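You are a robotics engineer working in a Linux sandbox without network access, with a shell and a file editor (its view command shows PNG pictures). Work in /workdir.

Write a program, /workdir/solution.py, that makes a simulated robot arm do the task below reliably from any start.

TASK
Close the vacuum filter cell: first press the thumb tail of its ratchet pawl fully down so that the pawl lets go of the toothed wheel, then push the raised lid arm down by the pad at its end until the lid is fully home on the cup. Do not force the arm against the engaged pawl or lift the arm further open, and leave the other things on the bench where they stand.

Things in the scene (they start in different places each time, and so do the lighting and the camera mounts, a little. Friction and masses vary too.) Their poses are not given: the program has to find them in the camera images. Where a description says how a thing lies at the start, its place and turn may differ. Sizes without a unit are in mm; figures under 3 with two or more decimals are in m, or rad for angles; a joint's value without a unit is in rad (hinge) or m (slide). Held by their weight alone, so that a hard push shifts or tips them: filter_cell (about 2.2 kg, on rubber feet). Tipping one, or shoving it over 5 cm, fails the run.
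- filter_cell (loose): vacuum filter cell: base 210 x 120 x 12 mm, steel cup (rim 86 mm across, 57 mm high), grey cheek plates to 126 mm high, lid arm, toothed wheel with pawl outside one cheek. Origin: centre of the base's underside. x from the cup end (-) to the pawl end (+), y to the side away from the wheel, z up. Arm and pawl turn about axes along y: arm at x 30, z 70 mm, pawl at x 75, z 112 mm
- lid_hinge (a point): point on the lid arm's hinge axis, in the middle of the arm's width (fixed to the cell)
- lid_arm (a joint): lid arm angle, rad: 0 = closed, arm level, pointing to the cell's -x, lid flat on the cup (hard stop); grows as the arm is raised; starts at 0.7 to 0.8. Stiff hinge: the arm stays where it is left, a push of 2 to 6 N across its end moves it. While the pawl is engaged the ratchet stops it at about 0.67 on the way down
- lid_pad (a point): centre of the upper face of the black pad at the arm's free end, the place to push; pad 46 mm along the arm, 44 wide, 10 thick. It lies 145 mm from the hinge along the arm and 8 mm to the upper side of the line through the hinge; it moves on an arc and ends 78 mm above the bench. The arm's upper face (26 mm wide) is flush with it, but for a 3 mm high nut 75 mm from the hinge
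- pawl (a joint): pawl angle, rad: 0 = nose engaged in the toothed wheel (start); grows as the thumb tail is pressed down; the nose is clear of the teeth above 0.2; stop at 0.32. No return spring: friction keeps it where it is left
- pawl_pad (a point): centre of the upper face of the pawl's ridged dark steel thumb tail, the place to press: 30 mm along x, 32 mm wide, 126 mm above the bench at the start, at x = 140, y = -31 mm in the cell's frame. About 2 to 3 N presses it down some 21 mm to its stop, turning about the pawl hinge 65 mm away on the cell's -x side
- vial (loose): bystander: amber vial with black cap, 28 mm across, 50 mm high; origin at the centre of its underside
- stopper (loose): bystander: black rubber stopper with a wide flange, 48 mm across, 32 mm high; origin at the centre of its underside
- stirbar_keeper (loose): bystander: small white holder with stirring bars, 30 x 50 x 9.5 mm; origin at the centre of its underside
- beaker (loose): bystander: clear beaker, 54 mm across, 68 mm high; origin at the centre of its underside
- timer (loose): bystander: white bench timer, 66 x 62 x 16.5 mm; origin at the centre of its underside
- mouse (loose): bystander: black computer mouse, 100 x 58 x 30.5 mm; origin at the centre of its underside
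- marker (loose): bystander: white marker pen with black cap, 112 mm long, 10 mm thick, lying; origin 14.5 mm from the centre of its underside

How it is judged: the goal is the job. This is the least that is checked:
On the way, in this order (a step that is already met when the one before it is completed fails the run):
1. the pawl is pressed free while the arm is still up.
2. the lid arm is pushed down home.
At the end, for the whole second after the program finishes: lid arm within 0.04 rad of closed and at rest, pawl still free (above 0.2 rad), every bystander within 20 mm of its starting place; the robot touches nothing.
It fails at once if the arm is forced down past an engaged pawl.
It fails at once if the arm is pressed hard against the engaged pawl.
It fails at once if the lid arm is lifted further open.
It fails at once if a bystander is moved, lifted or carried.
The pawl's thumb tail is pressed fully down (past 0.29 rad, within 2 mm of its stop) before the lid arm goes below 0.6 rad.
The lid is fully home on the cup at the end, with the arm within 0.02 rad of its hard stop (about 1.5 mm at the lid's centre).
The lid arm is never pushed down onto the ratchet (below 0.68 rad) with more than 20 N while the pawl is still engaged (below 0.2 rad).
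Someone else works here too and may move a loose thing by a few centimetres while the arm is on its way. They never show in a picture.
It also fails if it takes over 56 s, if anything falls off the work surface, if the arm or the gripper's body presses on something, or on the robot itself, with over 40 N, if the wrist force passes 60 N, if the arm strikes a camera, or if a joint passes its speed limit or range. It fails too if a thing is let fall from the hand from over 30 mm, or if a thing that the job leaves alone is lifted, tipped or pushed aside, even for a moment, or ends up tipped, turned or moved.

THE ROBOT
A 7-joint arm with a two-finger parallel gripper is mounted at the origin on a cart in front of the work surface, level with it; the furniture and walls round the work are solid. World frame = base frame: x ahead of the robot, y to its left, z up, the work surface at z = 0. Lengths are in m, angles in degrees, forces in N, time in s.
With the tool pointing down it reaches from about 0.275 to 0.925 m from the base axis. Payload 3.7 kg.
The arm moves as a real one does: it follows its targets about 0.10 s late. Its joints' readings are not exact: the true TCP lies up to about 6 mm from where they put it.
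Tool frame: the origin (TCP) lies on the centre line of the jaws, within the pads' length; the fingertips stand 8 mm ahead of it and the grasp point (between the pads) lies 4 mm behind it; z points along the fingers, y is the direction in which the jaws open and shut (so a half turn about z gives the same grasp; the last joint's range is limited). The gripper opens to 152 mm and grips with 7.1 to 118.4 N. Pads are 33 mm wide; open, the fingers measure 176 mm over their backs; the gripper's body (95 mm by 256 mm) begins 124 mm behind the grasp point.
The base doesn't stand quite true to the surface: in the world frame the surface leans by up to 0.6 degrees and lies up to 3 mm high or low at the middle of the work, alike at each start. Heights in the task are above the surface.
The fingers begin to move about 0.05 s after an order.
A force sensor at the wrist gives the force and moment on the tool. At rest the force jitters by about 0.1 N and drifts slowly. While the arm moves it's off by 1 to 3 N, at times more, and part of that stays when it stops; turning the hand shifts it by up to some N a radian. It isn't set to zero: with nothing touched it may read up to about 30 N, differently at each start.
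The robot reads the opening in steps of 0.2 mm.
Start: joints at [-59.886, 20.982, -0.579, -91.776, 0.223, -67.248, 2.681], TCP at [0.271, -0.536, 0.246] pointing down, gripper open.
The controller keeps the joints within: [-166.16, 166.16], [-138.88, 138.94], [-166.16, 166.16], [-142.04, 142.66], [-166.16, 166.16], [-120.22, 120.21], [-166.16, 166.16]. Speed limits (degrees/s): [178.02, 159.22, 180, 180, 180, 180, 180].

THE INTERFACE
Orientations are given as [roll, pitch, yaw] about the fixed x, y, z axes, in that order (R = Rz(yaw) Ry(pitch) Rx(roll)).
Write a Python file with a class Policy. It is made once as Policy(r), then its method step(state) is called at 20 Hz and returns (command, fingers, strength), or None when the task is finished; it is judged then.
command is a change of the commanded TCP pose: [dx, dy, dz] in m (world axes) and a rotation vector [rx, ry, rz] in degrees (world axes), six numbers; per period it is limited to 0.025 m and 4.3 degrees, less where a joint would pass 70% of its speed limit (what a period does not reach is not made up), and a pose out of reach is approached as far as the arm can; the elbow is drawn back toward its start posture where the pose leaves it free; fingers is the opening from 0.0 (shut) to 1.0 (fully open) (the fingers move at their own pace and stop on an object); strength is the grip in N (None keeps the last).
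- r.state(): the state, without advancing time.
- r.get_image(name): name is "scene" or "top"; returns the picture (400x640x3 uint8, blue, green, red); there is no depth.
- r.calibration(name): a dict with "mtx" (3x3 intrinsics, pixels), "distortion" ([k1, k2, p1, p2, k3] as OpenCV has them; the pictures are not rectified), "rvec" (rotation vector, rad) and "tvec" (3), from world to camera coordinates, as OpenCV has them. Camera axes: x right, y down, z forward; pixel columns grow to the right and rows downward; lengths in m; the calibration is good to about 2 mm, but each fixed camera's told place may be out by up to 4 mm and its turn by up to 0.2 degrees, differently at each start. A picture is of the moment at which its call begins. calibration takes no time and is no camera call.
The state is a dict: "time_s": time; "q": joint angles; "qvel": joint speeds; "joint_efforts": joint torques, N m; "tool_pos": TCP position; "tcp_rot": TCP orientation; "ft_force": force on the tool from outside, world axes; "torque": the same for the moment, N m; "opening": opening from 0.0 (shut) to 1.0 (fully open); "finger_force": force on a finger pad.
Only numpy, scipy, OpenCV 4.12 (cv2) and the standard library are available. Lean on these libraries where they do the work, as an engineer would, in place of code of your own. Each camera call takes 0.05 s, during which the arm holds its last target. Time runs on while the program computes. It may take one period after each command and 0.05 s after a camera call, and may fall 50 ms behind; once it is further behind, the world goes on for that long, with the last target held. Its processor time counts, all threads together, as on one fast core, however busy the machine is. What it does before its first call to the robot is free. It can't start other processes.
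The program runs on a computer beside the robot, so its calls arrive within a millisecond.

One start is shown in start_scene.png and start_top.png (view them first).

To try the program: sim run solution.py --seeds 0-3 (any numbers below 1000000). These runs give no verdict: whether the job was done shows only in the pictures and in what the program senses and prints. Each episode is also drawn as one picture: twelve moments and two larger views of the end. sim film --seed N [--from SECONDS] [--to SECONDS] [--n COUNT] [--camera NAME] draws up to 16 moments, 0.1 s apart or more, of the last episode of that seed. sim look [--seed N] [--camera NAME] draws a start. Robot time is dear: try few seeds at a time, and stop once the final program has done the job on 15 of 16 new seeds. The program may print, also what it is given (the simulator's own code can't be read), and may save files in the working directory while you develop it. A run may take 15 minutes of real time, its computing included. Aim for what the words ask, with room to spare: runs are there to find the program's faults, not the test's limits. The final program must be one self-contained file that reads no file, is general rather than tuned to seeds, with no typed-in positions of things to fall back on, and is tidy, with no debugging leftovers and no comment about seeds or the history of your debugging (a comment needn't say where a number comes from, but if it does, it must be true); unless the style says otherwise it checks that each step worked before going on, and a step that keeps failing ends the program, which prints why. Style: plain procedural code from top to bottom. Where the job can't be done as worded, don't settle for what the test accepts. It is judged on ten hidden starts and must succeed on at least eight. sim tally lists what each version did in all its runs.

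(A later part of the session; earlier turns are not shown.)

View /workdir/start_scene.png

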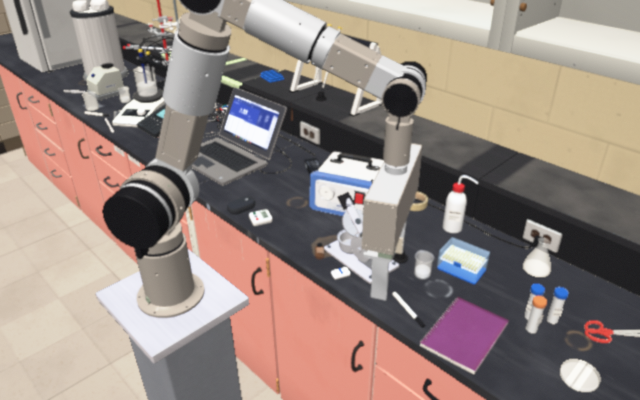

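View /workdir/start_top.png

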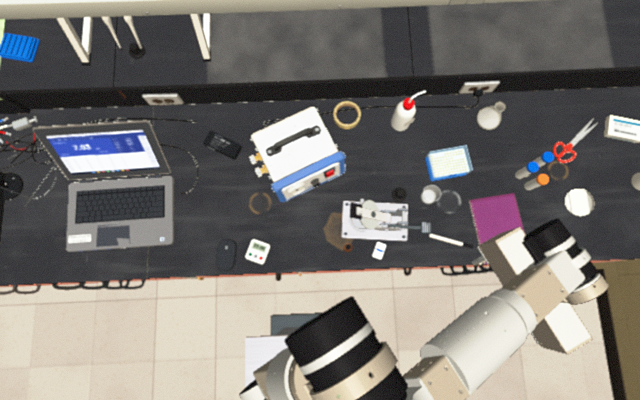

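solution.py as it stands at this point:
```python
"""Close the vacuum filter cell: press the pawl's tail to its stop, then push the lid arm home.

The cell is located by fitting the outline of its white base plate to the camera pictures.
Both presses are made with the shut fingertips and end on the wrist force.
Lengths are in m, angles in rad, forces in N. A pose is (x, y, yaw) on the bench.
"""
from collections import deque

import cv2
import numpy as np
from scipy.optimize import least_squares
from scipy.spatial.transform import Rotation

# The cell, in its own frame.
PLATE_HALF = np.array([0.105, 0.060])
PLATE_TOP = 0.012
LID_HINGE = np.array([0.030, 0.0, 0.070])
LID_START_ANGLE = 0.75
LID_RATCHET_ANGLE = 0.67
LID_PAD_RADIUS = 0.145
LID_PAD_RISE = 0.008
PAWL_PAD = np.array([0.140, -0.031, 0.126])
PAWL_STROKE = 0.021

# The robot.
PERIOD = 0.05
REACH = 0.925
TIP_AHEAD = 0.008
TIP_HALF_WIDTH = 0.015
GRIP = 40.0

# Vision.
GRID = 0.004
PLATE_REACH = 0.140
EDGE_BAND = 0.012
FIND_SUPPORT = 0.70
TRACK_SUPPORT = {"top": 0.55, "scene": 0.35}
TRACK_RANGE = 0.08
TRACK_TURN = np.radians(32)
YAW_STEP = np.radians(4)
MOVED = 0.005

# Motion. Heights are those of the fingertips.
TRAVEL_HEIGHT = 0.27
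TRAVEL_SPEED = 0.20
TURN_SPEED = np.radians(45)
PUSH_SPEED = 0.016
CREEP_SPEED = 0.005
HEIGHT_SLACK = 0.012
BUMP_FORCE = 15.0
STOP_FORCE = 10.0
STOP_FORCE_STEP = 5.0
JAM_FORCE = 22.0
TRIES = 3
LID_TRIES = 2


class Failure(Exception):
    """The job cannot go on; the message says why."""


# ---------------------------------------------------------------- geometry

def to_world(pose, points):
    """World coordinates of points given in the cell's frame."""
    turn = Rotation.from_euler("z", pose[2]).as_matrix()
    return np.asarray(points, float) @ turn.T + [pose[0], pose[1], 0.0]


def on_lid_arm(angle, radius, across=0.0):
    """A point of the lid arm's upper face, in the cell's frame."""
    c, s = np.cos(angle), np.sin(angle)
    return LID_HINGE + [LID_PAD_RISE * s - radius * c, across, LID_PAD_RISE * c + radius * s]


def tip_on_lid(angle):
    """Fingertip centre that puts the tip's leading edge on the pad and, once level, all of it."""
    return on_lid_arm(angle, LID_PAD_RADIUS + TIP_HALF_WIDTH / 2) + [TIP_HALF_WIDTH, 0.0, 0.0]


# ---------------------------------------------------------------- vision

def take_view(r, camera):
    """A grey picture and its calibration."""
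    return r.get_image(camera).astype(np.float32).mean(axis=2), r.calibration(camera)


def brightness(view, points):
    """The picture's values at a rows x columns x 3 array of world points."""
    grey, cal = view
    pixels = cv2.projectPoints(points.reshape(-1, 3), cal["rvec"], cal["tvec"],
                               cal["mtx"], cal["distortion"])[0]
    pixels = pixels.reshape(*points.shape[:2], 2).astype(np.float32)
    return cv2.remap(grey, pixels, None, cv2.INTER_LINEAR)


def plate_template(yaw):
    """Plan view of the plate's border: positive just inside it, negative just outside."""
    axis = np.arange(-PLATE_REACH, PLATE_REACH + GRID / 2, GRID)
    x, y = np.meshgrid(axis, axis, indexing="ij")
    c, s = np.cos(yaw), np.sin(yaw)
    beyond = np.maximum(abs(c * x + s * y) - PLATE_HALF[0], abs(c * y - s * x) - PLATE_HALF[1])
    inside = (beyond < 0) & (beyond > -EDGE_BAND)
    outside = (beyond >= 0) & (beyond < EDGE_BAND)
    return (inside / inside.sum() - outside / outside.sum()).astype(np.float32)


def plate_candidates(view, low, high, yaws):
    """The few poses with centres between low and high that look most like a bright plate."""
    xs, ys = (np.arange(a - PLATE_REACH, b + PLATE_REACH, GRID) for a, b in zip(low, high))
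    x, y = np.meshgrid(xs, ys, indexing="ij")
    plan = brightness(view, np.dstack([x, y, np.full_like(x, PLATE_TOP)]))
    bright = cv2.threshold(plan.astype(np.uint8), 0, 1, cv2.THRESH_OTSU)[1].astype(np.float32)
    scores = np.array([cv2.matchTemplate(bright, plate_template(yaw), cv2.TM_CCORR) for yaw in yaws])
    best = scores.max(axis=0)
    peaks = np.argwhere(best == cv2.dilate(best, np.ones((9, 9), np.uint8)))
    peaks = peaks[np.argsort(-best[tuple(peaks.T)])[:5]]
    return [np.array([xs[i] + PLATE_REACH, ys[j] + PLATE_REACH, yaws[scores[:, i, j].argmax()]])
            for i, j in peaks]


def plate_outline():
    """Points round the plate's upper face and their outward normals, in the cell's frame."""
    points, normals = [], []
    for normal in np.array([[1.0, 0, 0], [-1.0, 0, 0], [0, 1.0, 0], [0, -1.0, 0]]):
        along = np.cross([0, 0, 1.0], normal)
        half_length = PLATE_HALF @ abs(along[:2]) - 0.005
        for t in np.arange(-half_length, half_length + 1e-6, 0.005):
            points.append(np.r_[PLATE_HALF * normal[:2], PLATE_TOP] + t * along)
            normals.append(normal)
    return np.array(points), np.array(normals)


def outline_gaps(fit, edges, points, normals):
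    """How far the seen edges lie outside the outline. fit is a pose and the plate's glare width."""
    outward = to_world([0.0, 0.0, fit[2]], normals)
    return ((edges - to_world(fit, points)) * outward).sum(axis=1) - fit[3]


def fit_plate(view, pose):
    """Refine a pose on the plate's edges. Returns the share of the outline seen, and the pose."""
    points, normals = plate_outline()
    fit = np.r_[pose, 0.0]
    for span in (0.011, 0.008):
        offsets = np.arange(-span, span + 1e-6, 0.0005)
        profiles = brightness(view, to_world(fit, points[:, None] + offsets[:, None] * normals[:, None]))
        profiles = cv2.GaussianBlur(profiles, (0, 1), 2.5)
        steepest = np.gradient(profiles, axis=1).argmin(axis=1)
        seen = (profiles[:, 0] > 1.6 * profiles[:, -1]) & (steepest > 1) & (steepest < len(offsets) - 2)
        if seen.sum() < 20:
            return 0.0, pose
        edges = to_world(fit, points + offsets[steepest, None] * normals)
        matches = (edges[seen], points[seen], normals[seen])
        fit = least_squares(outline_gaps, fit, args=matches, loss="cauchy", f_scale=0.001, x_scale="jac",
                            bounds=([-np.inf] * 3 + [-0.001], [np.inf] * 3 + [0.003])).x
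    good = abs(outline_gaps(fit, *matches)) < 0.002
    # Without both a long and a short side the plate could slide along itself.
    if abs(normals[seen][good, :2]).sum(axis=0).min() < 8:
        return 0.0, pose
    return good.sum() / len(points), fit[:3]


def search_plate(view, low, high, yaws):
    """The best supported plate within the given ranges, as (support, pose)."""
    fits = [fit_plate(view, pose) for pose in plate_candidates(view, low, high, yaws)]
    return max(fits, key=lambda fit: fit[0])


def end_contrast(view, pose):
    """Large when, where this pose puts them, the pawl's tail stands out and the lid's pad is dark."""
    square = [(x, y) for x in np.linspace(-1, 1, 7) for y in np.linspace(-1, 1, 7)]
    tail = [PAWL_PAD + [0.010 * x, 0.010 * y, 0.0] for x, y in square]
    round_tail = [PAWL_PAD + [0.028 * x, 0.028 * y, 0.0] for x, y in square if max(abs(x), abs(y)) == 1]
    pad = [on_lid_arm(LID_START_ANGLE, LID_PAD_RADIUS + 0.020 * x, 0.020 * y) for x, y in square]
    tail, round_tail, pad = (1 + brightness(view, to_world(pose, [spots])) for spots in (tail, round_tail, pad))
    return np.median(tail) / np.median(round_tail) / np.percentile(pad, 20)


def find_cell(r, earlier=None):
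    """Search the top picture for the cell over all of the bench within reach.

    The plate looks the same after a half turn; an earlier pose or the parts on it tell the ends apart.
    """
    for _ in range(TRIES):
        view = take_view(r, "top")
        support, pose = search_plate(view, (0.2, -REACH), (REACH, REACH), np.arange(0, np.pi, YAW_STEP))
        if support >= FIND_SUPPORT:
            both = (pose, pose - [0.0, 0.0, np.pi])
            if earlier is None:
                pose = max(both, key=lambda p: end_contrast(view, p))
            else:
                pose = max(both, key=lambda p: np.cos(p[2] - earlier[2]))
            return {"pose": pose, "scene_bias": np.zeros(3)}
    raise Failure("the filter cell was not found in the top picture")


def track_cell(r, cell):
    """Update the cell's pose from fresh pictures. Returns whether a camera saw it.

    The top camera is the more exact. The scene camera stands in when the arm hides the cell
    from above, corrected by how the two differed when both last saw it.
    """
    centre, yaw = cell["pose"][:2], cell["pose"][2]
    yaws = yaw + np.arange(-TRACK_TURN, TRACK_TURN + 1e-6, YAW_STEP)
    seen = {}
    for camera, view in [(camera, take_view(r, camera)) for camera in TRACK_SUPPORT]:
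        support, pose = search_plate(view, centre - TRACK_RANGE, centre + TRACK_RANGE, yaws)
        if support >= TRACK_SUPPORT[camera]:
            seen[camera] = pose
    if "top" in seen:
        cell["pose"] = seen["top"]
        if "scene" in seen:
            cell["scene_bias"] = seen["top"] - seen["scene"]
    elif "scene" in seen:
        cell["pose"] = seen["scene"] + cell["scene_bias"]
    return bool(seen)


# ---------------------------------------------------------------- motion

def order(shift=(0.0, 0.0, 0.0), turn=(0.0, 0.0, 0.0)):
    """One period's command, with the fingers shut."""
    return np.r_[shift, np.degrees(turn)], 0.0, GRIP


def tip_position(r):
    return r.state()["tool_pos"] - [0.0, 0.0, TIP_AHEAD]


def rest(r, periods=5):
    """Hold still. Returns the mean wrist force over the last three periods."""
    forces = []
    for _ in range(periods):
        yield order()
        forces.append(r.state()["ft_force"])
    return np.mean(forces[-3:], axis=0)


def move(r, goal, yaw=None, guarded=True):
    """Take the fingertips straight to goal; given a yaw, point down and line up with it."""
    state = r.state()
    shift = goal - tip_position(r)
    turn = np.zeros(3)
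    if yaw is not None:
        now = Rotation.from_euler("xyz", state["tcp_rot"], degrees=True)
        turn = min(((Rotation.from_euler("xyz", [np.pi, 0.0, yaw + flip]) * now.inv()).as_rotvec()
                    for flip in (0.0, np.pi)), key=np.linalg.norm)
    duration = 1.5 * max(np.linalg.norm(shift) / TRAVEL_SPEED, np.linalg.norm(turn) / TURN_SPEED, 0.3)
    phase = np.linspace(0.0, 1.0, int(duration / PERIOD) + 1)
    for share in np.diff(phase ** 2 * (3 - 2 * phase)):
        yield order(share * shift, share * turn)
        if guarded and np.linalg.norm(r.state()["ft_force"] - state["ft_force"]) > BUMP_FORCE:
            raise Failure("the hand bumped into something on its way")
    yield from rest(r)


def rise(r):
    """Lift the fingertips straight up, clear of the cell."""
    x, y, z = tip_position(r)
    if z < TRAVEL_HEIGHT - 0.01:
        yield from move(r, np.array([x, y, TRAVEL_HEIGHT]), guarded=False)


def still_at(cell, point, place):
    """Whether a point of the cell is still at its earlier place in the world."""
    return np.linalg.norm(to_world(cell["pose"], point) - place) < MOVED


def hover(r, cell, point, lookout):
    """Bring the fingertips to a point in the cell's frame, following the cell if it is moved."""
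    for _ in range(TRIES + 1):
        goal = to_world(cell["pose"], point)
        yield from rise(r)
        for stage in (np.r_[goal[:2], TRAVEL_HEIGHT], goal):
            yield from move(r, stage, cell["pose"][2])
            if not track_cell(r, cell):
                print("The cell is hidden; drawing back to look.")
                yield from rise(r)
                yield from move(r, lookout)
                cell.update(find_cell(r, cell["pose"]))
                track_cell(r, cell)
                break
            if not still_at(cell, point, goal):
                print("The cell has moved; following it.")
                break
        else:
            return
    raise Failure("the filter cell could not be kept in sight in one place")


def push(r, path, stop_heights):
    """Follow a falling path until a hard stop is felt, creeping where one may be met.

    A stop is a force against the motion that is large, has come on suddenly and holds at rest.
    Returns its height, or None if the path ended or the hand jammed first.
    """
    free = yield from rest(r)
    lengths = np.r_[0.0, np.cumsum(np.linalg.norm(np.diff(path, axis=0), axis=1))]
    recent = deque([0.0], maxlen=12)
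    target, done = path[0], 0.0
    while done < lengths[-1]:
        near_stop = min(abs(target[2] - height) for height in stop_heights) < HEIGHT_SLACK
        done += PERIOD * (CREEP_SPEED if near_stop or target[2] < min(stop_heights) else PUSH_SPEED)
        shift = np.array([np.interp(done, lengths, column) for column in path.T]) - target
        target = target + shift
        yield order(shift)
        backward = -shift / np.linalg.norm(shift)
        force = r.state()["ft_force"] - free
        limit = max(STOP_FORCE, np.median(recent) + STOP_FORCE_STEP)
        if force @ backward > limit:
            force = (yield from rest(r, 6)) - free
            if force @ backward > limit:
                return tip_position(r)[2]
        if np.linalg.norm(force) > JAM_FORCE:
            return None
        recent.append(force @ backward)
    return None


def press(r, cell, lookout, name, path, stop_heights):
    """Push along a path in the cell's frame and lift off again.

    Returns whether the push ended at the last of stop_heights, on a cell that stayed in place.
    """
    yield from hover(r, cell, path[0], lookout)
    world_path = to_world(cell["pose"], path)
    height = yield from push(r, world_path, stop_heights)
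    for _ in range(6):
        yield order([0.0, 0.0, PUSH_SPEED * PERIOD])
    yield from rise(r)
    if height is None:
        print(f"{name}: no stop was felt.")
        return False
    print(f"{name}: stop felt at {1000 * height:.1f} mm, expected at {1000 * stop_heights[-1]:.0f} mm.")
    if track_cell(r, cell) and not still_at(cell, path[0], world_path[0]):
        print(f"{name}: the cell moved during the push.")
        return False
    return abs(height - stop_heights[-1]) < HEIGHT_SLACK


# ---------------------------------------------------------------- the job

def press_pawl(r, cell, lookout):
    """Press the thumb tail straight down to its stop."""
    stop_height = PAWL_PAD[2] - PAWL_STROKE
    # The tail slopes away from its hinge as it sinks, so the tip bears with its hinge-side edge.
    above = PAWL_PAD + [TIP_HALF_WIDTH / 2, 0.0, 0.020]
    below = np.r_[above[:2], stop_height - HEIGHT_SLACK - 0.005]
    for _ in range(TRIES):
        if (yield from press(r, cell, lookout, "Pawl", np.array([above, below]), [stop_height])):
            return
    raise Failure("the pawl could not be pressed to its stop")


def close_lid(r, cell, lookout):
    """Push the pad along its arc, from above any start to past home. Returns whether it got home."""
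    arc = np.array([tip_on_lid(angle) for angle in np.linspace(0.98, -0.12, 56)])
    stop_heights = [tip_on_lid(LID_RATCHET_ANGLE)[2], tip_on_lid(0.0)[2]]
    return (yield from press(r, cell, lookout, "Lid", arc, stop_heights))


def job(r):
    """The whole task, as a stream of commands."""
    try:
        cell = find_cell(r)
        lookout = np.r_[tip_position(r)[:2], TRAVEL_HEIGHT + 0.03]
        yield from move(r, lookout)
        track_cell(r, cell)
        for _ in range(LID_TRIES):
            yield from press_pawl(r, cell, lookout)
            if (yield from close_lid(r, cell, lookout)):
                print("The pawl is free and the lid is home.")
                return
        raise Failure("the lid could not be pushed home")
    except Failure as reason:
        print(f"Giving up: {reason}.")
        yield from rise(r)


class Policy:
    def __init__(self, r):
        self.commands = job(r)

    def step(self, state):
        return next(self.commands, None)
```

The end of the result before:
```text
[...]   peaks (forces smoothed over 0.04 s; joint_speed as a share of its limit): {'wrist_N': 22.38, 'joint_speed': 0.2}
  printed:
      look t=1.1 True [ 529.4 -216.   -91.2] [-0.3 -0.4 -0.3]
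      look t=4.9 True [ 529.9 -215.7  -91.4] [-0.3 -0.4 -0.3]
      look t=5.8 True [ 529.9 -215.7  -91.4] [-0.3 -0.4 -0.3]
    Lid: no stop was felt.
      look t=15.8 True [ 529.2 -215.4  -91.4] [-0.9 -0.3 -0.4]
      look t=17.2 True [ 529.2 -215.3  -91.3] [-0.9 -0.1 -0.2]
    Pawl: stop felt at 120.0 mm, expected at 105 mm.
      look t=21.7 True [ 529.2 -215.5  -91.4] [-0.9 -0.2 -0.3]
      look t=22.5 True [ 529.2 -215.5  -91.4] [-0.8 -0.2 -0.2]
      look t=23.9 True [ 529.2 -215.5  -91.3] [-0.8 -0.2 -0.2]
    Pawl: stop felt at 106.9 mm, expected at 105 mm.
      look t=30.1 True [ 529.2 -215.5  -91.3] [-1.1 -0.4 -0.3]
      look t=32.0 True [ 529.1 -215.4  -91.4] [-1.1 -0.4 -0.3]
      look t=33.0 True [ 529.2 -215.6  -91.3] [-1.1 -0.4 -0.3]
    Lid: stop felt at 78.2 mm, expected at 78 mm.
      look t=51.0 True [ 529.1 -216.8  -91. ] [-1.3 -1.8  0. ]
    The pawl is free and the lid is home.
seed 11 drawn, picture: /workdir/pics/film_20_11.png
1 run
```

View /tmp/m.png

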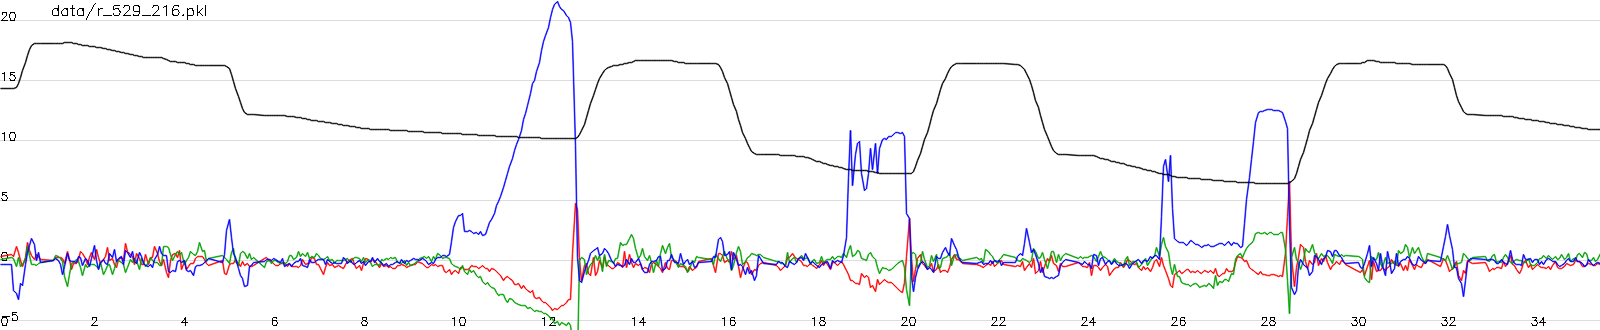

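```bash
cd /workdir; python3 - <<'E'
s=open('solution.py').read()
def rep(a,b):
    global s
    assert s.count(a)==1,a
    s=s.replace(a,b)
rep('STOP_FORCE = 10.0\nSTOP_FORCE_STEP = 5.0\nJAM_FORCE = 22.0\n','STOP_FORCE_STEP = 5.0\nSTOP_FORCE_RANGE = (10.0, 13.0)\nJAM_FORCE = 18.0\n')
rep('limit = max(STOP_FORCE, np.median(recent) + STOP_FORCE_STEP)','limit = np.clip(np.median(recent) + STOP_FORCE_STEP, *STOP_FORCE_RANGE)')
rep('''until a hard stop is felt, creeping where one may be met.

    A stop is a force against the motion that is large, has come on suddenly and holds at rest.
''','''until a stop is felt, creeping where one may be met.

    A stop is a force against the motion that is well above the recent friction and holds at rest.
''')
rep('''        near_stop = min(abs(target[2] - height) for height in stop_heights) < HEIGHT_SLACK
        done += PERIOD * (CREEP_SPEED if near_stop or target[2] < min(stop_heights) else PUSH_SPEED)
''','''        creep = target[2] < min(stop_heights) or any(near(target[2], height) for height in stop_heights)
        done += PERIOD * (CREEP_SPEED if creep else PUSH_SPEED)
''')
rep('''def push(r, path''','''def near(height, expected):
    """Whether a height was found and matches the expected one."""
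    return height is not None and abs(height - expected) < HEIGHT_SLACK


def push(r, path''')
a=s.index('def press(r');b=s.index('class Policy')
s=s[:a]+'''def press(r, cell, lookout, name, path, stop_heights):
    """Push along a path in the cell's frame and lift off again.

    Returns the height of the stop met, or None if there was none or the cell did not stay in place.
    """
    yield from hover(r, cell, path[0], lookout)
    world_path = to_world(cell["pose"], path)
    height = yield from push(r, world_path, stop_heights)
    for _ in range(6):
        yield order([0.0, 0.0, PUSH_SPEED * PERIOD])
    yield from rise(r)
    if track_cell(r, cell) and not still_at(cell, path[0], world_path[0]):
        print(f"{name}: the cell moved during the push.")
        return None
    if height is None:
        print(f"{name}: no stop was felt.")
    else:
        print(f"{name}: stop felt at {1000 * height:.1f} mm, expected at {1000 * min(stop_heights):.0f} mm.")
    return height


# ---------------------------------------------------------------- the job

def press_pawl(r, cell, lookout):
    """Press the thumb tail straight down to its stop."""
    stop = PAWL_PAD[2] - PAWL_STROKE
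    # The tail slopes away from its hinge as it sinks, so the tip bears with its hinge-side edge.
    above = PAWL_PAD + [TIP_HALF_WIDTH / 2, 0.0, 0.020]
    below = np.r_[above[:2], stop - HEIGHT_SLACK - 0.005]
    for _ in range(TRIES):
        height = yield from press(r, cell, lookout, "Pawl", np.array([above, below]), [stop])
        if near(height, stop):
            return
    raise Failure("the pawl could not be pressed to its stop")


def close_lid(r, cell, lookout):
    """Push the pad along its arc, from above any start down to the lid's stop on the cup."""
    arc = np.array([tip_on_lid(angle) for angle in np.linspace(0.98, -0.12, 56)])
    ratchet, home = tip_on_lid(LID_RATCHET_ANGLE)[2], tip_on_lid(0.0)[2]
    height = None
    for _ in range(LID_TRIES):
        if near(height, ratchet):
            print("The ratchet still holds; pressing the pawl again.")
            yield from press_pawl(r, cell, lookout)
        height = yield from press(r, cell, lookout, "Lid", arc, [ratchet, home])
        if near(height, home):
            return
    raise Failure("the lid could not be pushed home")


def job(r):
    """The whole task, as a stream of commands."""
    try:
        cell = find_cell(r)
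        # Just above the start both cameras see the cell past the arm.
        lookout = np.r_[tip_position(r)[:2], TRAVEL_HEIGHT + 0.03]
        yield from move(r, lookout)
        track_cell(r, cell)
        yield from press_pawl(r, cell, lookout)
        yield from close_lid(r, cell, lookout)
        print("The pawl is free and the lid is home.")
    except Failure as reason:
        print(f"Giving up: {reason}.")
        yield from rise(r)


'''+s[b:]
open('solution.py','w').write(s)
E
rm data/r_*; cat solution.py /tmp/hook.py > devB.py; cat >> devB.py <<'E'
_pp = press_pawl; N = {'p': 0}
def press_pawl(r, cell, lookout):
    N['p'] += 1
    if N['p'] > 1: yield from _pp(r, cell, lookout)
E
sim run devB.py --seeds 11; sim run solution.py --seeds 100-107
```

```text
seed 11: ran (46.31 s, 1.51 s of it while the program computed)
  peaks (forces smoothed over 0.04 s; joint_speed as a share of its limit): {'wrist_N': 15.74, 'joint_speed': 0.2}
  printed:
      look t=1.1 True [ 529.4 -216.   -91.2] [-0.3 -0.4 -0.3]
      look t=4.9 True [ 529.9 -215.7  -91.4] [-0.3 -0.4 -0.3]
      look t=5.8 True [ 529.9 -215.7  -91.4] [-0.3 -0.4 -0.3]
      look t=13.6 True [ 529.1 -216.   -91. ] [-1.1 -0.6  0.2]
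    Lid: stop felt at 169.8 mm, expected at 78 mm.
    The ratchet still holds; pressing the pawl again.
      look t=15.7 True [ 529.2 -215.6  -91.4] [-1.  -0.2 -0.3]
      look t=17.1 True [ 529.2 -215.5  -91.3] [-1.1 -0.3 -0.2]
      look t=24.1 True [ 529.3 -215.6  -91.4] [-1.1 -0.5 -0.4]
    Pawl: stop felt at 106.1 mm, expected at 105 mm.
      look t=25.9 True [ 529.2 -215.7  -91.4] [-1.1 -0.5 -0.4]
      look t=26.9 True [ 529.3 -215.7  -91.4] [-1.1 -0.5 -0.4]
      look t=45.0 True [ 529.1 -216.9  -91. ] [-1.4 -1.7 -0. ]
    Lid: stop felt at 78.2 mm, expected at 78 mm.
    The pawl is free and the lid is home.
seed 11 drawn, picture: /workdir/pics/film_21_11.png
1 run
seed 100: ran (33.57 s, 1.18 s of it while the program computed)
  peaks (forces smoothed over 0.04 s; joint_speed as a share of its limit): {'wrist_N': 15.7, 'joint_speed': 0.23}
  printed:
    Pawl: stop felt at 105.8 mm, expected at 105 mm.
    Lid: stop felt at 79.0 mm, expected at 78 mm.
    The pawl is free and the lid is home.
seed 101: ran (34.55 s, 1.05 s of it while the program computed)
  peaks (forces smoothed over 0.04 s; joint_speed as a share of its limit): {'wrist_N': 16.92, 'joint_speed': 0.15}
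  printed:
    Pawl: stop felt at 105.7 mm, expected at 105 mm.
    Lid: stop felt at 78.8 mm, expected at 78 mm.
    The pawl is free and the lid is home.
seed 102: ran (34.55 s, 1.25 s of it while the program computed)
  peaks (forces smoothed over 0.04 s; joint_speed as a share of its limit): {'wrist_N': 15.67, 'joint_speed': 0.15}
  printed:
    Pawl: stop felt at 105.9 mm, expected at 105 mm.
    Lid: stop felt at 78.4 mm, expected at 78 mm.
    The pawl is free and the lid is home.
seed 103: ran (33.84 s, 1.24 s of it while the program computed)
  peaks (forces smoothed over 0.04 s; joint_speed as a share of its limit): {'wrist_N': 15.49, 'joint_speed': 0.15}
  printed:
    Pawl: stop felt at 107.5 mm, expected at 105 mm.
    Lid: stop felt at 79.2 mm, expected at 78 mm.
    The pawl is free and the lid is home.
seed 104: ran (33.73 s, 1.03 s of it while the program computed)
  peaks (forces smoothed over 0.04 s; joint_speed as a share of its limit): {'wrist_N': 15.63, 'joint_speed': 0.15}
  printed:
    Pawl: stop felt at 106.9 mm, expected at 105 mm.
    Lid: stop felt at 79.0 mm, expected at 78 mm.
    The pawl is free and the lid is home.
seed 105: ran (34.22 s, 1.22 s of it while the program computed)
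  peaks (forces smoothed over 0.04 s; joint_speed as a share of its limit): {'wrist_N': 14.51, 'joint_speed': 0.14}
  printed:
    Pawl: stop felt at 107.0 mm, expected at 105 mm.
    Lid: stop felt at 78.1 mm, expected at 78 mm.
    The pawl is free and the lid is home.
seed 106: ran (33.93 s, 0.88 s of it while the program computed)
  peaks (forces smoothed over 0.04 s; joint_speed as a share of its limit): {'wrist_N': 16.06, 'joint_speed': 0.15}
  printed:
    Pawl: stop felt at 105.2 mm, expected at 105 mm.
    Lid: stop felt at 79.2 mm, expected at 78 mm.
    The pawl is free and the lid is home.
seed 107: ran (34.39 s, 1.09 s of it while the program computed)
  peaks (forces smoothed over 0.04 s; joint_speed as a share of its limit): {'wrist_N': 14.78, 'joint_speed': 0.15}
  printed:
    Pawl: stop felt at 106.0 mm, expected at 105 mm.
    Lid: stop felt at 78.8 mm, expected at 78 mm.
    The pawl is free and the lid is home.
seed 100 drawn, picture: /workdir/pics/film_29_100.png
seed 101 drawn, picture: /workdir/pics/film_29_101.png
seed 102 drawn, picture: /workdir/pics/film_29_102.png
seed 103 drawn, picture: /workdir/pics/film_29_103.png
seed 104 drawn, picture: /workdir/pics/film_29_104.png
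seed 105 drawn, picture: /workdir/pics/film_29_105.png
seed 106 drawn, picture: /workdir/pics/film_29_106.png
seed 107 drawn, picture: /workdir/pics/film_29_107.png
8 run
```

```bash
cd /workdir; sim run solution.py --seeds 108-115; python3 - <<'E'
import cv2,glob,numpy as np
ims=[cv2.imread(glob.glob(f'pics/film_*_{s}.png')[0]) for s in range(100,116)]
c=[cv2.resize(i[880:1010,820:1000],None,fx=2.6,fy=2.6,interpolation=cv2.INTER_CUBIC) for i in ims]
cv2.imwrite('/tmp/m.png',cv2.convertScaleAbs(np.vstack([np.hstack(c[k*4:k*4+4]) for k in range(4)]),alpha=1.5))
E
sim tally solution.py
```

View /tmp/m.png

```text
seed 108: ran (34.29 s, 0.99 s of it while the program computed)
  peaks (forces smoothed over 0.04 s; joint_speed as a share of its limit): {'wrist_N': 14.81, 'joint_speed': 0.15}
  printed:
    Pawl: stop felt at 105.8 mm, expected at 105 mm.
    Lid: stop felt at 79.1 mm, expected at 78 mm.
    The pawl is free and the lid is home.
seed 109: ran (34.67 s, 1.07 s of it while the program computed)
  peaks (forces smoothed over 0.04 s; joint_speed as a share of its limit): {'wrist_N': 15.77, 'joint_speed': 0.15}
  printed:
    Pawl: stop felt at 102.8 mm, expected at 105 mm.
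    Lid: stop felt at 78.9 mm, expected at 78 mm.
    The pawl is free and the lid is home.
seed 110: ran (34.34 s, 0.94 s of it while the program computed)
  peaks (forces smoothed over 0.04 s; joint_speed as a share of its limit): {'wrist_N': 14.92, 'joint_speed': 0.14}
  printed:
    Pawl: stop felt at 105.8 mm, expected at 105 mm.
    Lid: stop felt at 78.1 mm, expected at 78 mm.
    The pawl is free and the lid is home.
seed 111: ran (34.48 s, 1.08 s of it while the program computed)
  peaks (forces smoothed over 0.04 s; joint_speed as a share of its limit): {'wrist_N': 15.04, 'joint_speed': 0.15}
  printed:
    Pawl: stop felt at 104.0 mm, expected at 105 mm.
    Lid: stop felt at 78.7 mm, expected at 78 mm.
    The pawl is free and the lid is home.
seed 112: ran (34.43 s, 0.97 s of it while the program computed)
  peaks (forces smoothed over 0.04 s; joint_speed as a share of its limit): {'wrist_N': 14.08, 'joint_speed': 0.15}
  printed:
    Pawl: stop felt at 106.2 mm, expected at 105 mm.
    Lid: stop felt at 78.2 mm, expected at 78 mm.
    The pawl is free and the lid is home.
seed 113: ran (33.99 s, 1.09 s of it while the program computed)
  peaks (forces smoothed over 0.04 s; joint_speed as a share of its limit): {'wrist_N': 16.74, 'joint_speed': 0.15}
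  printed:
    Pawl: stop felt at 106.1 mm, expected at 105 mm.
    Lid: stop felt at 79.1 mm, expected at 78 mm.
    The pawl is free and the lid is home.
seed 114: ran (34.33 s, 0.98 s of it while the program computed)
  peaks (forces smoothed over 0.04 s; joint_speed as a share of its limit): {'wrist_N': 14.78, 'joint_speed': 0.15}
  printed:
    Pawl: stop felt at 104.6 mm, expected at 105 mm.
    Lid: stop felt at 78.8 mm, expected at 78 mm.
    The pawl is free and the lid is home.
seed 115: ran (34.33 s, 1.18 s of it while the program computed)
  peaks (forces smoothed over 0.04 s; joint_speed as a share of its limit): {'wrist_N': 15.53, 'joint_speed': 0.15}
  printed:
    Pawl: stop felt at 105.6 mm, expected at 105 mm.
    Lid: stop felt at 78.6 mm, expected at 78 mm.
    The pawl is free and the lid is home.
seed 108 drawn, picture: /workdir/pics/film_37_108.png
seed 109 drawn, picture: /workdir/pics/film_37_109.png
seed 110 drawn, picture: /workdir/pics/film_37_110.png
seed 111 drawn, picture: /workdir/pics/film_37_111.png
seed 112 drawn, picture: /workdir/pics/film_37_112.png
seed 113 drawn, picture: /workdir/pics/film_37_113.png
seed 114 drawn, picture: /workdir/pics/film_37_114.png
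seed 115 drawn, picture: /workdir/pics/film_37_115.png
8 run
version 1, probe0.py: 6 runs, on seeds 0-5; peak wrist force 0 N, highest fall 0 mm, largest shift of a thing to be left alone 0 mm
version 2, probe1.py: 4 runs, on seeds 0-3; peak wrist force 3 N, highest fall 0 mm, largest shift of a thing to be left alone 0 mm
version 3, dev.py: 2 runs, on seeds 0-1; peak wrist force 18 N, highest fall 0 mm, largest shift of a thing to be left alone 0 mm
version 4, dev.py: 6 runs, on seeds 4-9; peak wrist force 17 N, highest fall 0 mm, largest shift of a thing to be left alone 0 mm
version 5, devA.py: 1 runs, on seeds 10; peak wrist force 16 N, highest fall 0 mm, largest shift of a thing to be left alone 0 mm
version 6, devB.py: 1 runs, on seeds 11; peak wrist force 22 N, highest fall 0 mm, largest shift of a thing to be left alone 0 mm
version 7, devB.py: 1 runs, on seeds 11; peak wrist force 16 N, highest fall 0 mm, largest shift of a thing to be left alone 0 mm
version 8, solution.py as it stands: 16 runs, on seeds 100-115; peak wrist force 17 N, highest fall 0 mm, largest shift of a thing to be left alone 0 mm
```

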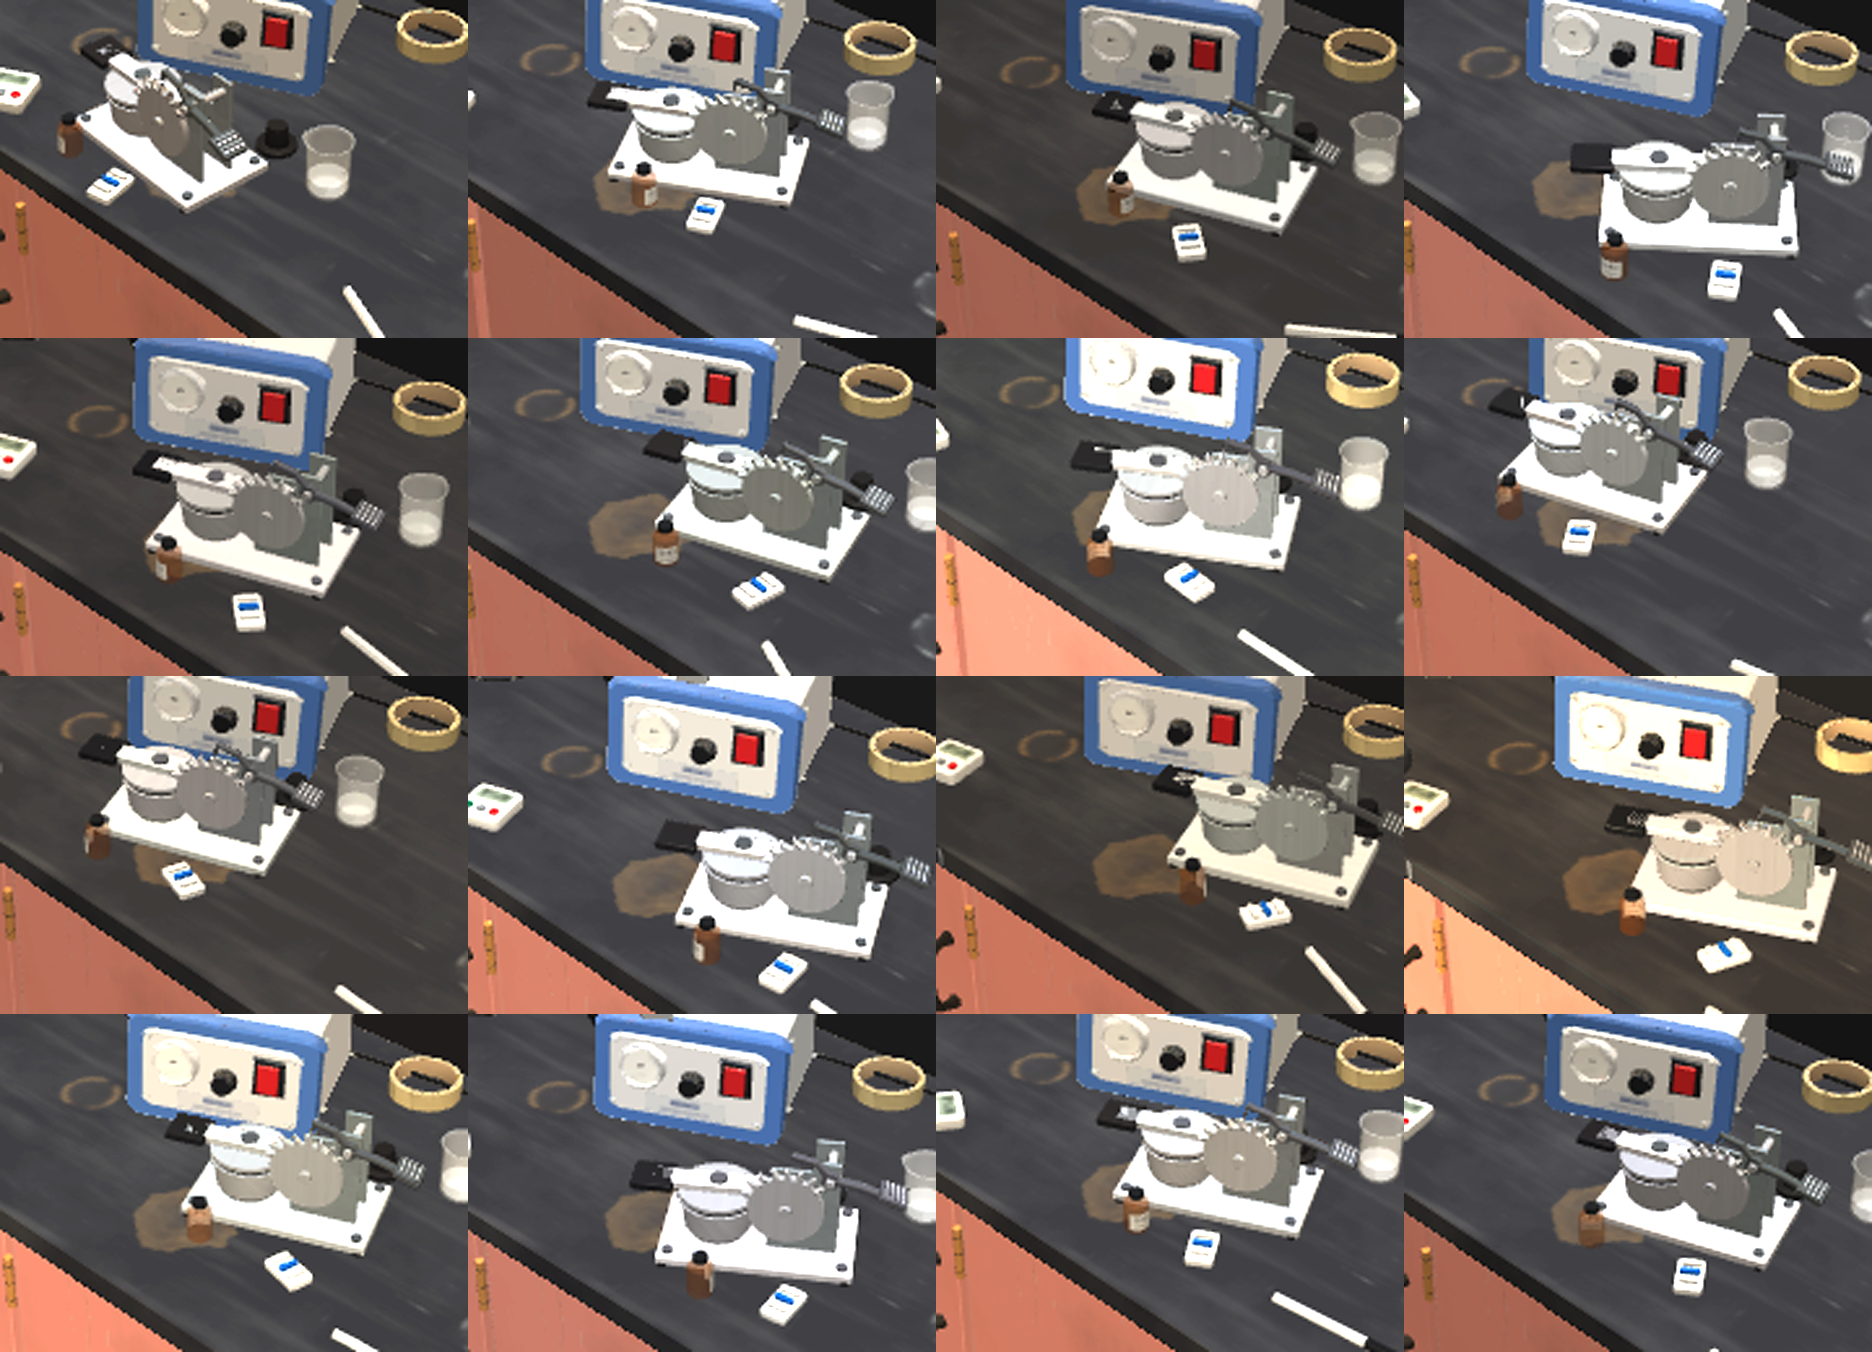

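```bash
cd /workdir; rm -rf dev.py devA.py devB.py probe0.py probe1.py vis.py data __pycache__; ls; cat solution.py; sim tally solution.py | tail -1
```

```text
pics
solution.py
start_scene.png
start_top.png
"""Close the vacuum filter cell: press the pawl's tail to its stop, then push the lid arm home.

The cell is located by fitting the outline of its white base plate to the camera pictures.
Both presses are made with the shut fingertips and end on the wrist force.
Lengths are in m, angles in rad, forces in N. A pose is (x, y, yaw) on the bench.
"""
from collections import deque

import cv2
import numpy as np
from scipy.optimize import least_squares
from scipy.spatial.transform import Rotation

# The cell, in its own frame.
PLATE_HALF = np.array([0.105, 0.060])
PLATE_TOP = 0.012
LID_HINGE = np.array([0.030, 0.0, 0.070])
LID_START_ANGLE = 0.75
LID_RATCHET_ANGLE = 0.67
LID_PAD_RADIUS = 0.145
LID_PAD_RISE = 0.008
PAWL_PAD = np.array([0.140, -0.031, 0.126])
PAWL_STROKE = 0.021

# The robot.
PERIOD = 0.05
REACH = 0.925
TIP_AHEAD = 0.008
TIP_HALF_WIDTH = 0.015
GRIP = 40.0

# Vision.
GRID = 0.004
PLATE_REACH = 0.140
EDGE_BAND = 0.012
FIND_SUPPORT = 0.70
TRACK_SUPPORT = {"top": 0.55, "scene": 0.35}
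TRACK_RANGE = 0.08
TRACK_TURN = np.radians(32)
YAW_STEP = np.radians(4)
MOVED = 0.005

# Motion. Heights are those of the fingertips.
TRAVEL_HEIGHT = 0.27
TRAVEL_SPEED = 0.20
TURN_SPEED = np.radians(45)
PUSH_SPEED = 0.016
CREEP_SPEED = 0.005
HEIGHT_SLACK = 0.012
BUMP_FORCE = 15.0
STOP_FORCE_STEP = 5.0
STOP_FORCE_RANGE = (10.0, 13.0)
JAM_FORCE = 18.0
TRIES = 3
LID_TRIES = 2


class Failure(Exception):
    """The job cannot go on; the message says why."""


# ---------------------------------------------------------------- geometry

def to_world(pose, points):
    """World coordinates of points given in the cell's frame."""
    turn = Rotation.from_euler("z", pose[2]).as_matrix()
    return np.asarray(points, float) @ turn.T + [pose[0], pose[1], 0.0]


def on_lid_arm(angle, radius, across=0.0):
    """A point of the lid arm's upper face, in the cell's frame."""
    c, s = np.cos(angle), np.sin(angle)
    return LID_HINGE + [LID_PAD_RISE * s - radius * c, across, LID_PAD_RISE * c + radius * s]


def tip_on_lid(angle):
    """Fingertip centre that puts the tip's leading edge on the pad and, once level, all of it."""
    return on_lid_arm(angle, LID_PAD_RADIUS + TIP_HALF_WIDTH / 2) + [TIP_HALF_WIDTH, 0.0, 0.0]


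# ---------------------------------------------------------------- vision

def take_view(r, camera):
    """A grey picture and its calibration."""
    return r.get_image(camera).astype(np.float32).mean(axis=2), r.calibration(camera)


def brightness(view, points):
    """The picture's values at a rows x columns x 3 array of world points."""
    grey, cal = view
    pixels = cv2.projectPoints(points.reshape(-1, 3), cal["rvec"], cal["tvec"],
                               cal["mtx"], cal["distortion"])[0]
    pixels = pixels.reshape(*points.shape[:2], 2).astype(np.float32)
    return cv2.remap(grey, pixels, None, cv2.INTER_LINEAR)


def plate_template(yaw):
    """Plan view of the plate's border: positive just inside it, negative just outside."""
    axis = np.arange(-PLATE_REACH, PLATE_REACH + GRID / 2, GRID)
    x, y = np.meshgrid(axis, axis, indexing="ij")
    c, s = np.cos(yaw), np.sin(yaw)
    beyond = np.maximum(abs(c * x + s * y) - PLATE_HALF[0], abs(c * y - s * x) - PLATE_HALF[1])
    inside = (beyond < 0) & (beyond > -EDGE_BAND)
    outside = (beyond >= 0) & (beyond < EDGE_BAND)
    return (inside / inside.sum() - outside / outside.sum()).astype(np.float32)


def plate_candidates(view, low, high, yaws):
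    """The few poses with centres between low and high that look most like a bright plate."""
    xs, ys = (np.arange(a - PLATE_REACH, b + PLATE_REACH, GRID) for a, b in zip(low, high))
    x, y = np.meshgrid(xs, ys, indexing="ij")
    plan = brightness(view, np.dstack([x, y, np.full_like(x, PLATE_TOP)]))
    bright = cv2.threshold(plan.astype(np.uint8), 0, 1, cv2.THRESH_OTSU)[1].astype(np.float32)
    scores = np.array([cv2.matchTemplate(bright, plate_template(yaw), cv2.TM_CCORR) for yaw in yaws])
    best = scores.max(axis=0)
    peaks = np.argwhere(best == cv2.dilate(best, np.ones((9, 9), np.uint8)))
    peaks = peaks[np.argsort(-best[tuple(peaks.T)])[:5]]
    return [np.array([xs[i] + PLATE_REACH, ys[j] + PLATE_REACH, yaws[scores[:, i, j].argmax()]])
            for i, j in peaks]


def plate_outline():
    """Points round the plate's upper face and their outward normals, in the cell's frame."""
    points, normals = [], []
    for normal in np.array([[1.0, 0, 0], [-1.0, 0, 0], [0, 1.0, 0], [0, -1.0, 0]]):
        along = np.cross([0, 0, 1.0], normal)
        half_length = PLATE_HALF @ abs(along[:2]) - 0.005
        for t in np.arange(-half_length, half_length + 1e-6, 0.005):
            points.append(np.r_[PLATE_HALF * normal[:2], PLATE_TOP] + t * along)
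            normals.append(normal)
    return np.array(points), np.array(normals)


def outline_gaps(fit, edges, points, normals):
    """How far the seen edges lie outside the outline. fit is a pose and the plate's glare width."""
    outward = to_world([0.0, 0.0, fit[2]], normals)
    return ((edges - to_world(fit, points)) * outward).sum(axis=1) - fit[3]


def fit_plate(view, pose):
    """Refine a pose on the plate's edges. Returns the share of the outline seen, and the pose."""
    points, normals = plate_outline()
    fit = np.r_[pose, 0.0]
    for span in (0.011, 0.008):
        offsets = np.arange(-span, span + 1e-6, 0.0005)
        profiles = brightness(view, to_world(fit, points[:, None] + offsets[:, None] * normals[:, None]))
        profiles = cv2.GaussianBlur(profiles, (0, 1), 2.5)
        steepest = np.gradient(profiles, axis=1).argmin(axis=1)
        seen = (profiles[:, 0] > 1.6 * profiles[:, -1]) & (steepest > 1) & (steepest < len(offsets) - 2)
        if seen.sum() < 20:
            return 0.0, pose
        edges = to_world(fit, points + offsets[steepest, None] * normals)
        matches = (edges[seen], points[seen], normals[seen])
        fit = least_squares(outline_gaps, fit, args=matches, loss="cauchy", f_scale=0.001, x_scale="jac",
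                            bounds=([-np.inf] * 3 + [-0.001], [np.inf] * 3 + [0.003])).x
    good = abs(outline_gaps(fit, *matches)) < 0.002
    # Without both a long and a short side the plate could slide along itself.
    if abs(normals[seen][good, :2]).sum(axis=0).min() < 8:
        return 0.0, pose
    return good.sum() / len(points), fit[:3]


def search_plate(view, low, high, yaws):
    """The best supported plate within the given ranges, as (support, pose)."""
    fits = [fit_plate(view, pose) for pose in plate_candidates(view, low, high, yaws)]
    return max(fits, key=lambda fit: fit[0])


def end_contrast(view, pose):
    """Large when, where this pose puts them, the pawl's tail stands out and the lid's pad is dark."""
    square = [(x, y) for x in np.linspace(-1, 1, 7) for y in np.linspace(-1, 1, 7)]
    tail = [PAWL_PAD + [0.010 * x, 0.010 * y, 0.0] for x, y in square]
    round_tail = [PAWL_PAD + [0.028 * x, 0.028 * y, 0.0] for x, y in square if max(abs(x), abs(y)) == 1]
    pad = [on_lid_arm(LID_START_ANGLE, LID_PAD_RADIUS + 0.020 * x, 0.020 * y) for x, y in square]
    tail, round_tail, pad = (1 + brightness(view, to_world(pose, [spots])) for spots in (tail, round_tail, pad))
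    return np.median(tail) / np.median(round_tail) / np.percentile(pad, 20)


def find_cell(r, earlier=None):
    """Search the top picture for the cell over all of the bench within reach.

    The plate looks the same after a half turn; an earlier pose or the parts on it tell the ends apart.
    """
    for _ in range(TRIES):
        view = take_view(r, "top")
        support, pose = search_plate(view, (0.2, -REACH), (REACH, REACH), np.arange(0, np.pi, YAW_STEP))
        if support >= FIND_SUPPORT:
            both = (pose, pose - [0.0, 0.0, np.pi])
            if earlier is None:
                pose = max(both, key=lambda p: end_contrast(view, p))
            else:
                pose = max(both, key=lambda p: np.cos(p[2] - earlier[2]))
            return {"pose": pose, "scene_bias": np.zeros(3)}
    raise Failure("the filter cell was not found in the top picture")


def track_cell(r, cell):
    """Update the cell's pose from fresh pictures. Returns whether a camera saw it.

    The top camera is the more exact. The scene camera stands in when the arm hides the cell
    from above, corrected by how the two differed when both last saw it.
    """
    centre, yaw = cell["pose"][:2], cell["pose"][2]
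    yaws = yaw + np.arange(-TRACK_TURN, TRACK_TURN + 1e-6, YAW_STEP)
    seen = {}
    for camera, view in [(camera, take_view(r, camera)) for camera in TRACK_SUPPORT]:
        support, pose = search_plate(view, centre - TRACK_RANGE, centre + TRACK_RANGE, yaws)
        if support >= TRACK_SUPPORT[camera]:
            seen[camera] = pose
    if "top" in seen:
        cell["pose"] = seen["top"]
        if "scene" in seen:
            cell["scene_bias"] = seen["top"] - seen["scene"]
    elif "scene" in seen:
        cell["pose"] = seen["scene"] + cell["scene_bias"]
    return bool(seen)


# ---------------------------------------------------------------- motion

def order(shift=(0.0, 0.0, 0.0), turn=(0.0, 0.0, 0.0)):
    """One period's command, with the fingers shut."""
    return np.r_[shift, np.degrees(turn)], 0.0, GRIP


def tip_position(r):
    return r.state()["tool_pos"] - [0.0, 0.0, TIP_AHEAD]


def rest(r, periods=5):
    """Hold still. Returns the mean wrist force over the last three periods."""
    forces = []
    for _ in range(periods):
        yield order()
        forces.append(r.state()["ft_force"])
    return np.mean(forces[-3:], axis=0)


def move(r, goal, yaw=None, guarded=True):
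    """Take the fingertips straight to goal; given a yaw, point down and line up with it."""
    state = r.state()
    shift = goal - tip_position(r)
    turn = np.zeros(3)
    if yaw is not None:
        now = Rotation.from_euler("xyz", state["tcp_rot"], degrees=True)
        turn = min(((Rotation.from_euler("xyz", [np.pi, 0.0, yaw + flip]) * now.inv()).as_rotvec()
                    for flip in (0.0, np.pi)), key=np.linalg.norm)
    duration = 1.5 * max(np.linalg.norm(shift) / TRAVEL_SPEED, np.linalg.norm(turn) / TURN_SPEED, 0.3)
    phase = np.linspace(0.0, 1.0, int(duration / PERIOD) + 1)
    for share in np.diff(phase ** 2 * (3 - 2 * phase)):
        yield order(share * shift, share * turn)
        if guarded and np.linalg.norm(r.state()["ft_force"] - state["ft_force"]) > BUMP_FORCE:
            raise Failure("the hand bumped into something on its way")
    yield from rest(r)


def rise(r):
    """Lift the fingertips straight up, clear of the cell."""
    x, y, z = tip_position(r)
    if z < TRAVEL_HEIGHT - 0.01:
        yield from move(r, np.array([x, y, TRAVEL_HEIGHT]), guarded=False)


def still_at(cell, point, place):
    """Whether a point of the cell is still at its earlier place in the world."""
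    return np.linalg.norm(to_world(cell["pose"], point) - place) < MOVED


def hover(r, cell, point, lookout):
    """Bring the fingertips to a point in the cell's frame, following the cell if it is moved."""
    for _ in range(TRIES + 1):
        goal = to_world(cell["pose"], point)
        yield from rise(r)
        for stage in (np.r_[goal[:2], TRAVEL_HEIGHT], goal):
            yield from move(r, stage, cell["pose"][2])
            if not track_cell(r, cell):
                print("The cell is hidden; drawing back to look.")
                yield from rise(r)
                yield from move(r, lookout)
                cell.update(find_cell(r, cell["pose"]))
                track_cell(r, cell)
                break
            if not still_at(cell, point, goal):
                print("The cell has moved; following it.")
                break
        else:
            return
    raise Failure("the filter cell could not be kept in sight in one place")


def near(height, expected):
    """Whether a height was found and matches the expected one."""
    return height is not None and abs(height - expected) < HEIGHT_SLACK


def push(r, path, stop_heights):
    """Follow a falling path until a stop is felt, creeping where one may be met.

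    A stop is a force against the motion that is well above the recent friction and holds at rest.
    Returns its height, or None if the path ended or the hand jammed first.
    """
    free = yield from rest(r)
    lengths = np.r_[0.0, np.cumsum(np.linalg.norm(np.diff(path, axis=0), axis=1))]
    recent = deque([0.0], maxlen=12)
    target, done = path[0], 0.0
    while done < lengths[-1]:
        creep = target[2] < min(stop_heights) or any(near(target[2], height) for height in stop_heights)
        done += PERIOD * (CREEP_SPEED if creep else PUSH_SPEED)
        shift = np.array([np.interp(done, lengths, column) for column in path.T]) - target
        target = target + shift
        yield order(shift)
        backward = -shift / np.linalg.norm(shift)
        force = r.state()["ft_force"] - free
        limit = np.clip(np.median(recent) + STOP_FORCE_STEP, *STOP_FORCE_RANGE)
        if force @ backward > limit:
            force = (yield from rest(r, 6)) - free
            if force @ backward > limit:
                return tip_position(r)[2]
        if np.linalg.norm(force) > JAM_FORCE:
            return None
        recent.append(force @ backward)
    return None


def press(r, cell, lookout, name, path, stop_heights):
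    """Push along a path in the cell's frame and lift off again.

    Returns the height of the stop met, or None if there was none or the cell did not stay in place.
    """
    yield from hover(r, cell, path[0], lookout)
    world_path = to_world(cell["pose"], path)
    height = yield from push(r, world_path, stop_heights)
    for _ in range(6):
        yield order([0.0, 0.0, PUSH_SPEED * PERIOD])
    yield from rise(r)
    if track_cell(r, cell) and not still_at(cell, path[0], world_path[0]):
        print(f"{name}: the cell moved during the push.")
        return None
    if height is None:
        print(f"{name}: no stop was felt.")
    else:
        print(f"{name}: stop felt at {1000 * height:.1f} mm, expected at {1000 * min(stop_heights):.0f} mm.")
    return height


# ---------------------------------------------------------------- the job

def press_pawl(r, cell, lookout):
    """Press the thumb tail straight down to its stop."""
    stop = PAWL_PAD[2] - PAWL_STROKE
    # The tail slopes away from its hinge as it sinks, so the tip bears with its hinge-side edge.
    above = PAWL_PAD + [TIP_HALF_WIDTH / 2, 0.0, 0.020]
    below = np.r_[above[:2], stop - HEIGHT_SLACK - 0.005]
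    for _ in range(TRIES):
        height = yield from press(r, cell, lookout, "Pawl", np.array([above, below]), [stop])
        if near(height, stop):
            return
    raise Failure("the pawl could not be pressed to its stop")


def close_lid(r, cell, lookout):
    """Push the pad along its arc, from above any start down to the lid's stop on the cup."""
    arc = np.array([tip_on_lid(angle) for angle in np.linspace(0.98, -0.12, 56)])
    ratchet, home = tip_on_lid(LID_RATCHET_ANGLE)[2], tip_on_lid(0.0)[2]
    height = None
    for _ in range(LID_TRIES):
        if near(height, ratchet):
            print("The ratchet still holds; pressing the pawl again.")
            yield from press_pawl(r, cell, lookout)
        height = yield from press(r, cell, lookout, "Lid", arc, [ratchet, home])
        if near(height, home):
            return
    raise Failure("the lid could not be pushed home")


def job(r):
    """The whole task, as a stream of commands."""
    try:
        cell = find_cell(r)
        # Just above the start both cameras see the cell past the arm.
        lookout = np.r_[tip_position(r)[:2], TRAVEL_HEIGHT + 0.03]
        yield from move(r, lookout)
        track_cell(r, cell)
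        yield from press_pawl(r, cell, lookout)
        yield from close_lid(r, cell, lookout)
        print("The pawl is free and the lid is home.")
    except Failure as reason:
        print(f"Giving up: {reason}.")
        yield from rise(r)


class Policy:
    def __init__(self, r):
        self.commands = job(r)

    def step(self, state):
        return next(self.commands, None)
version 8, solution.py as it stands: 16 runs, on seeds 100-115; peak wrist force 17 N, highest fall 0 mm, largest shift of a thing to be left alone 0 mm
```

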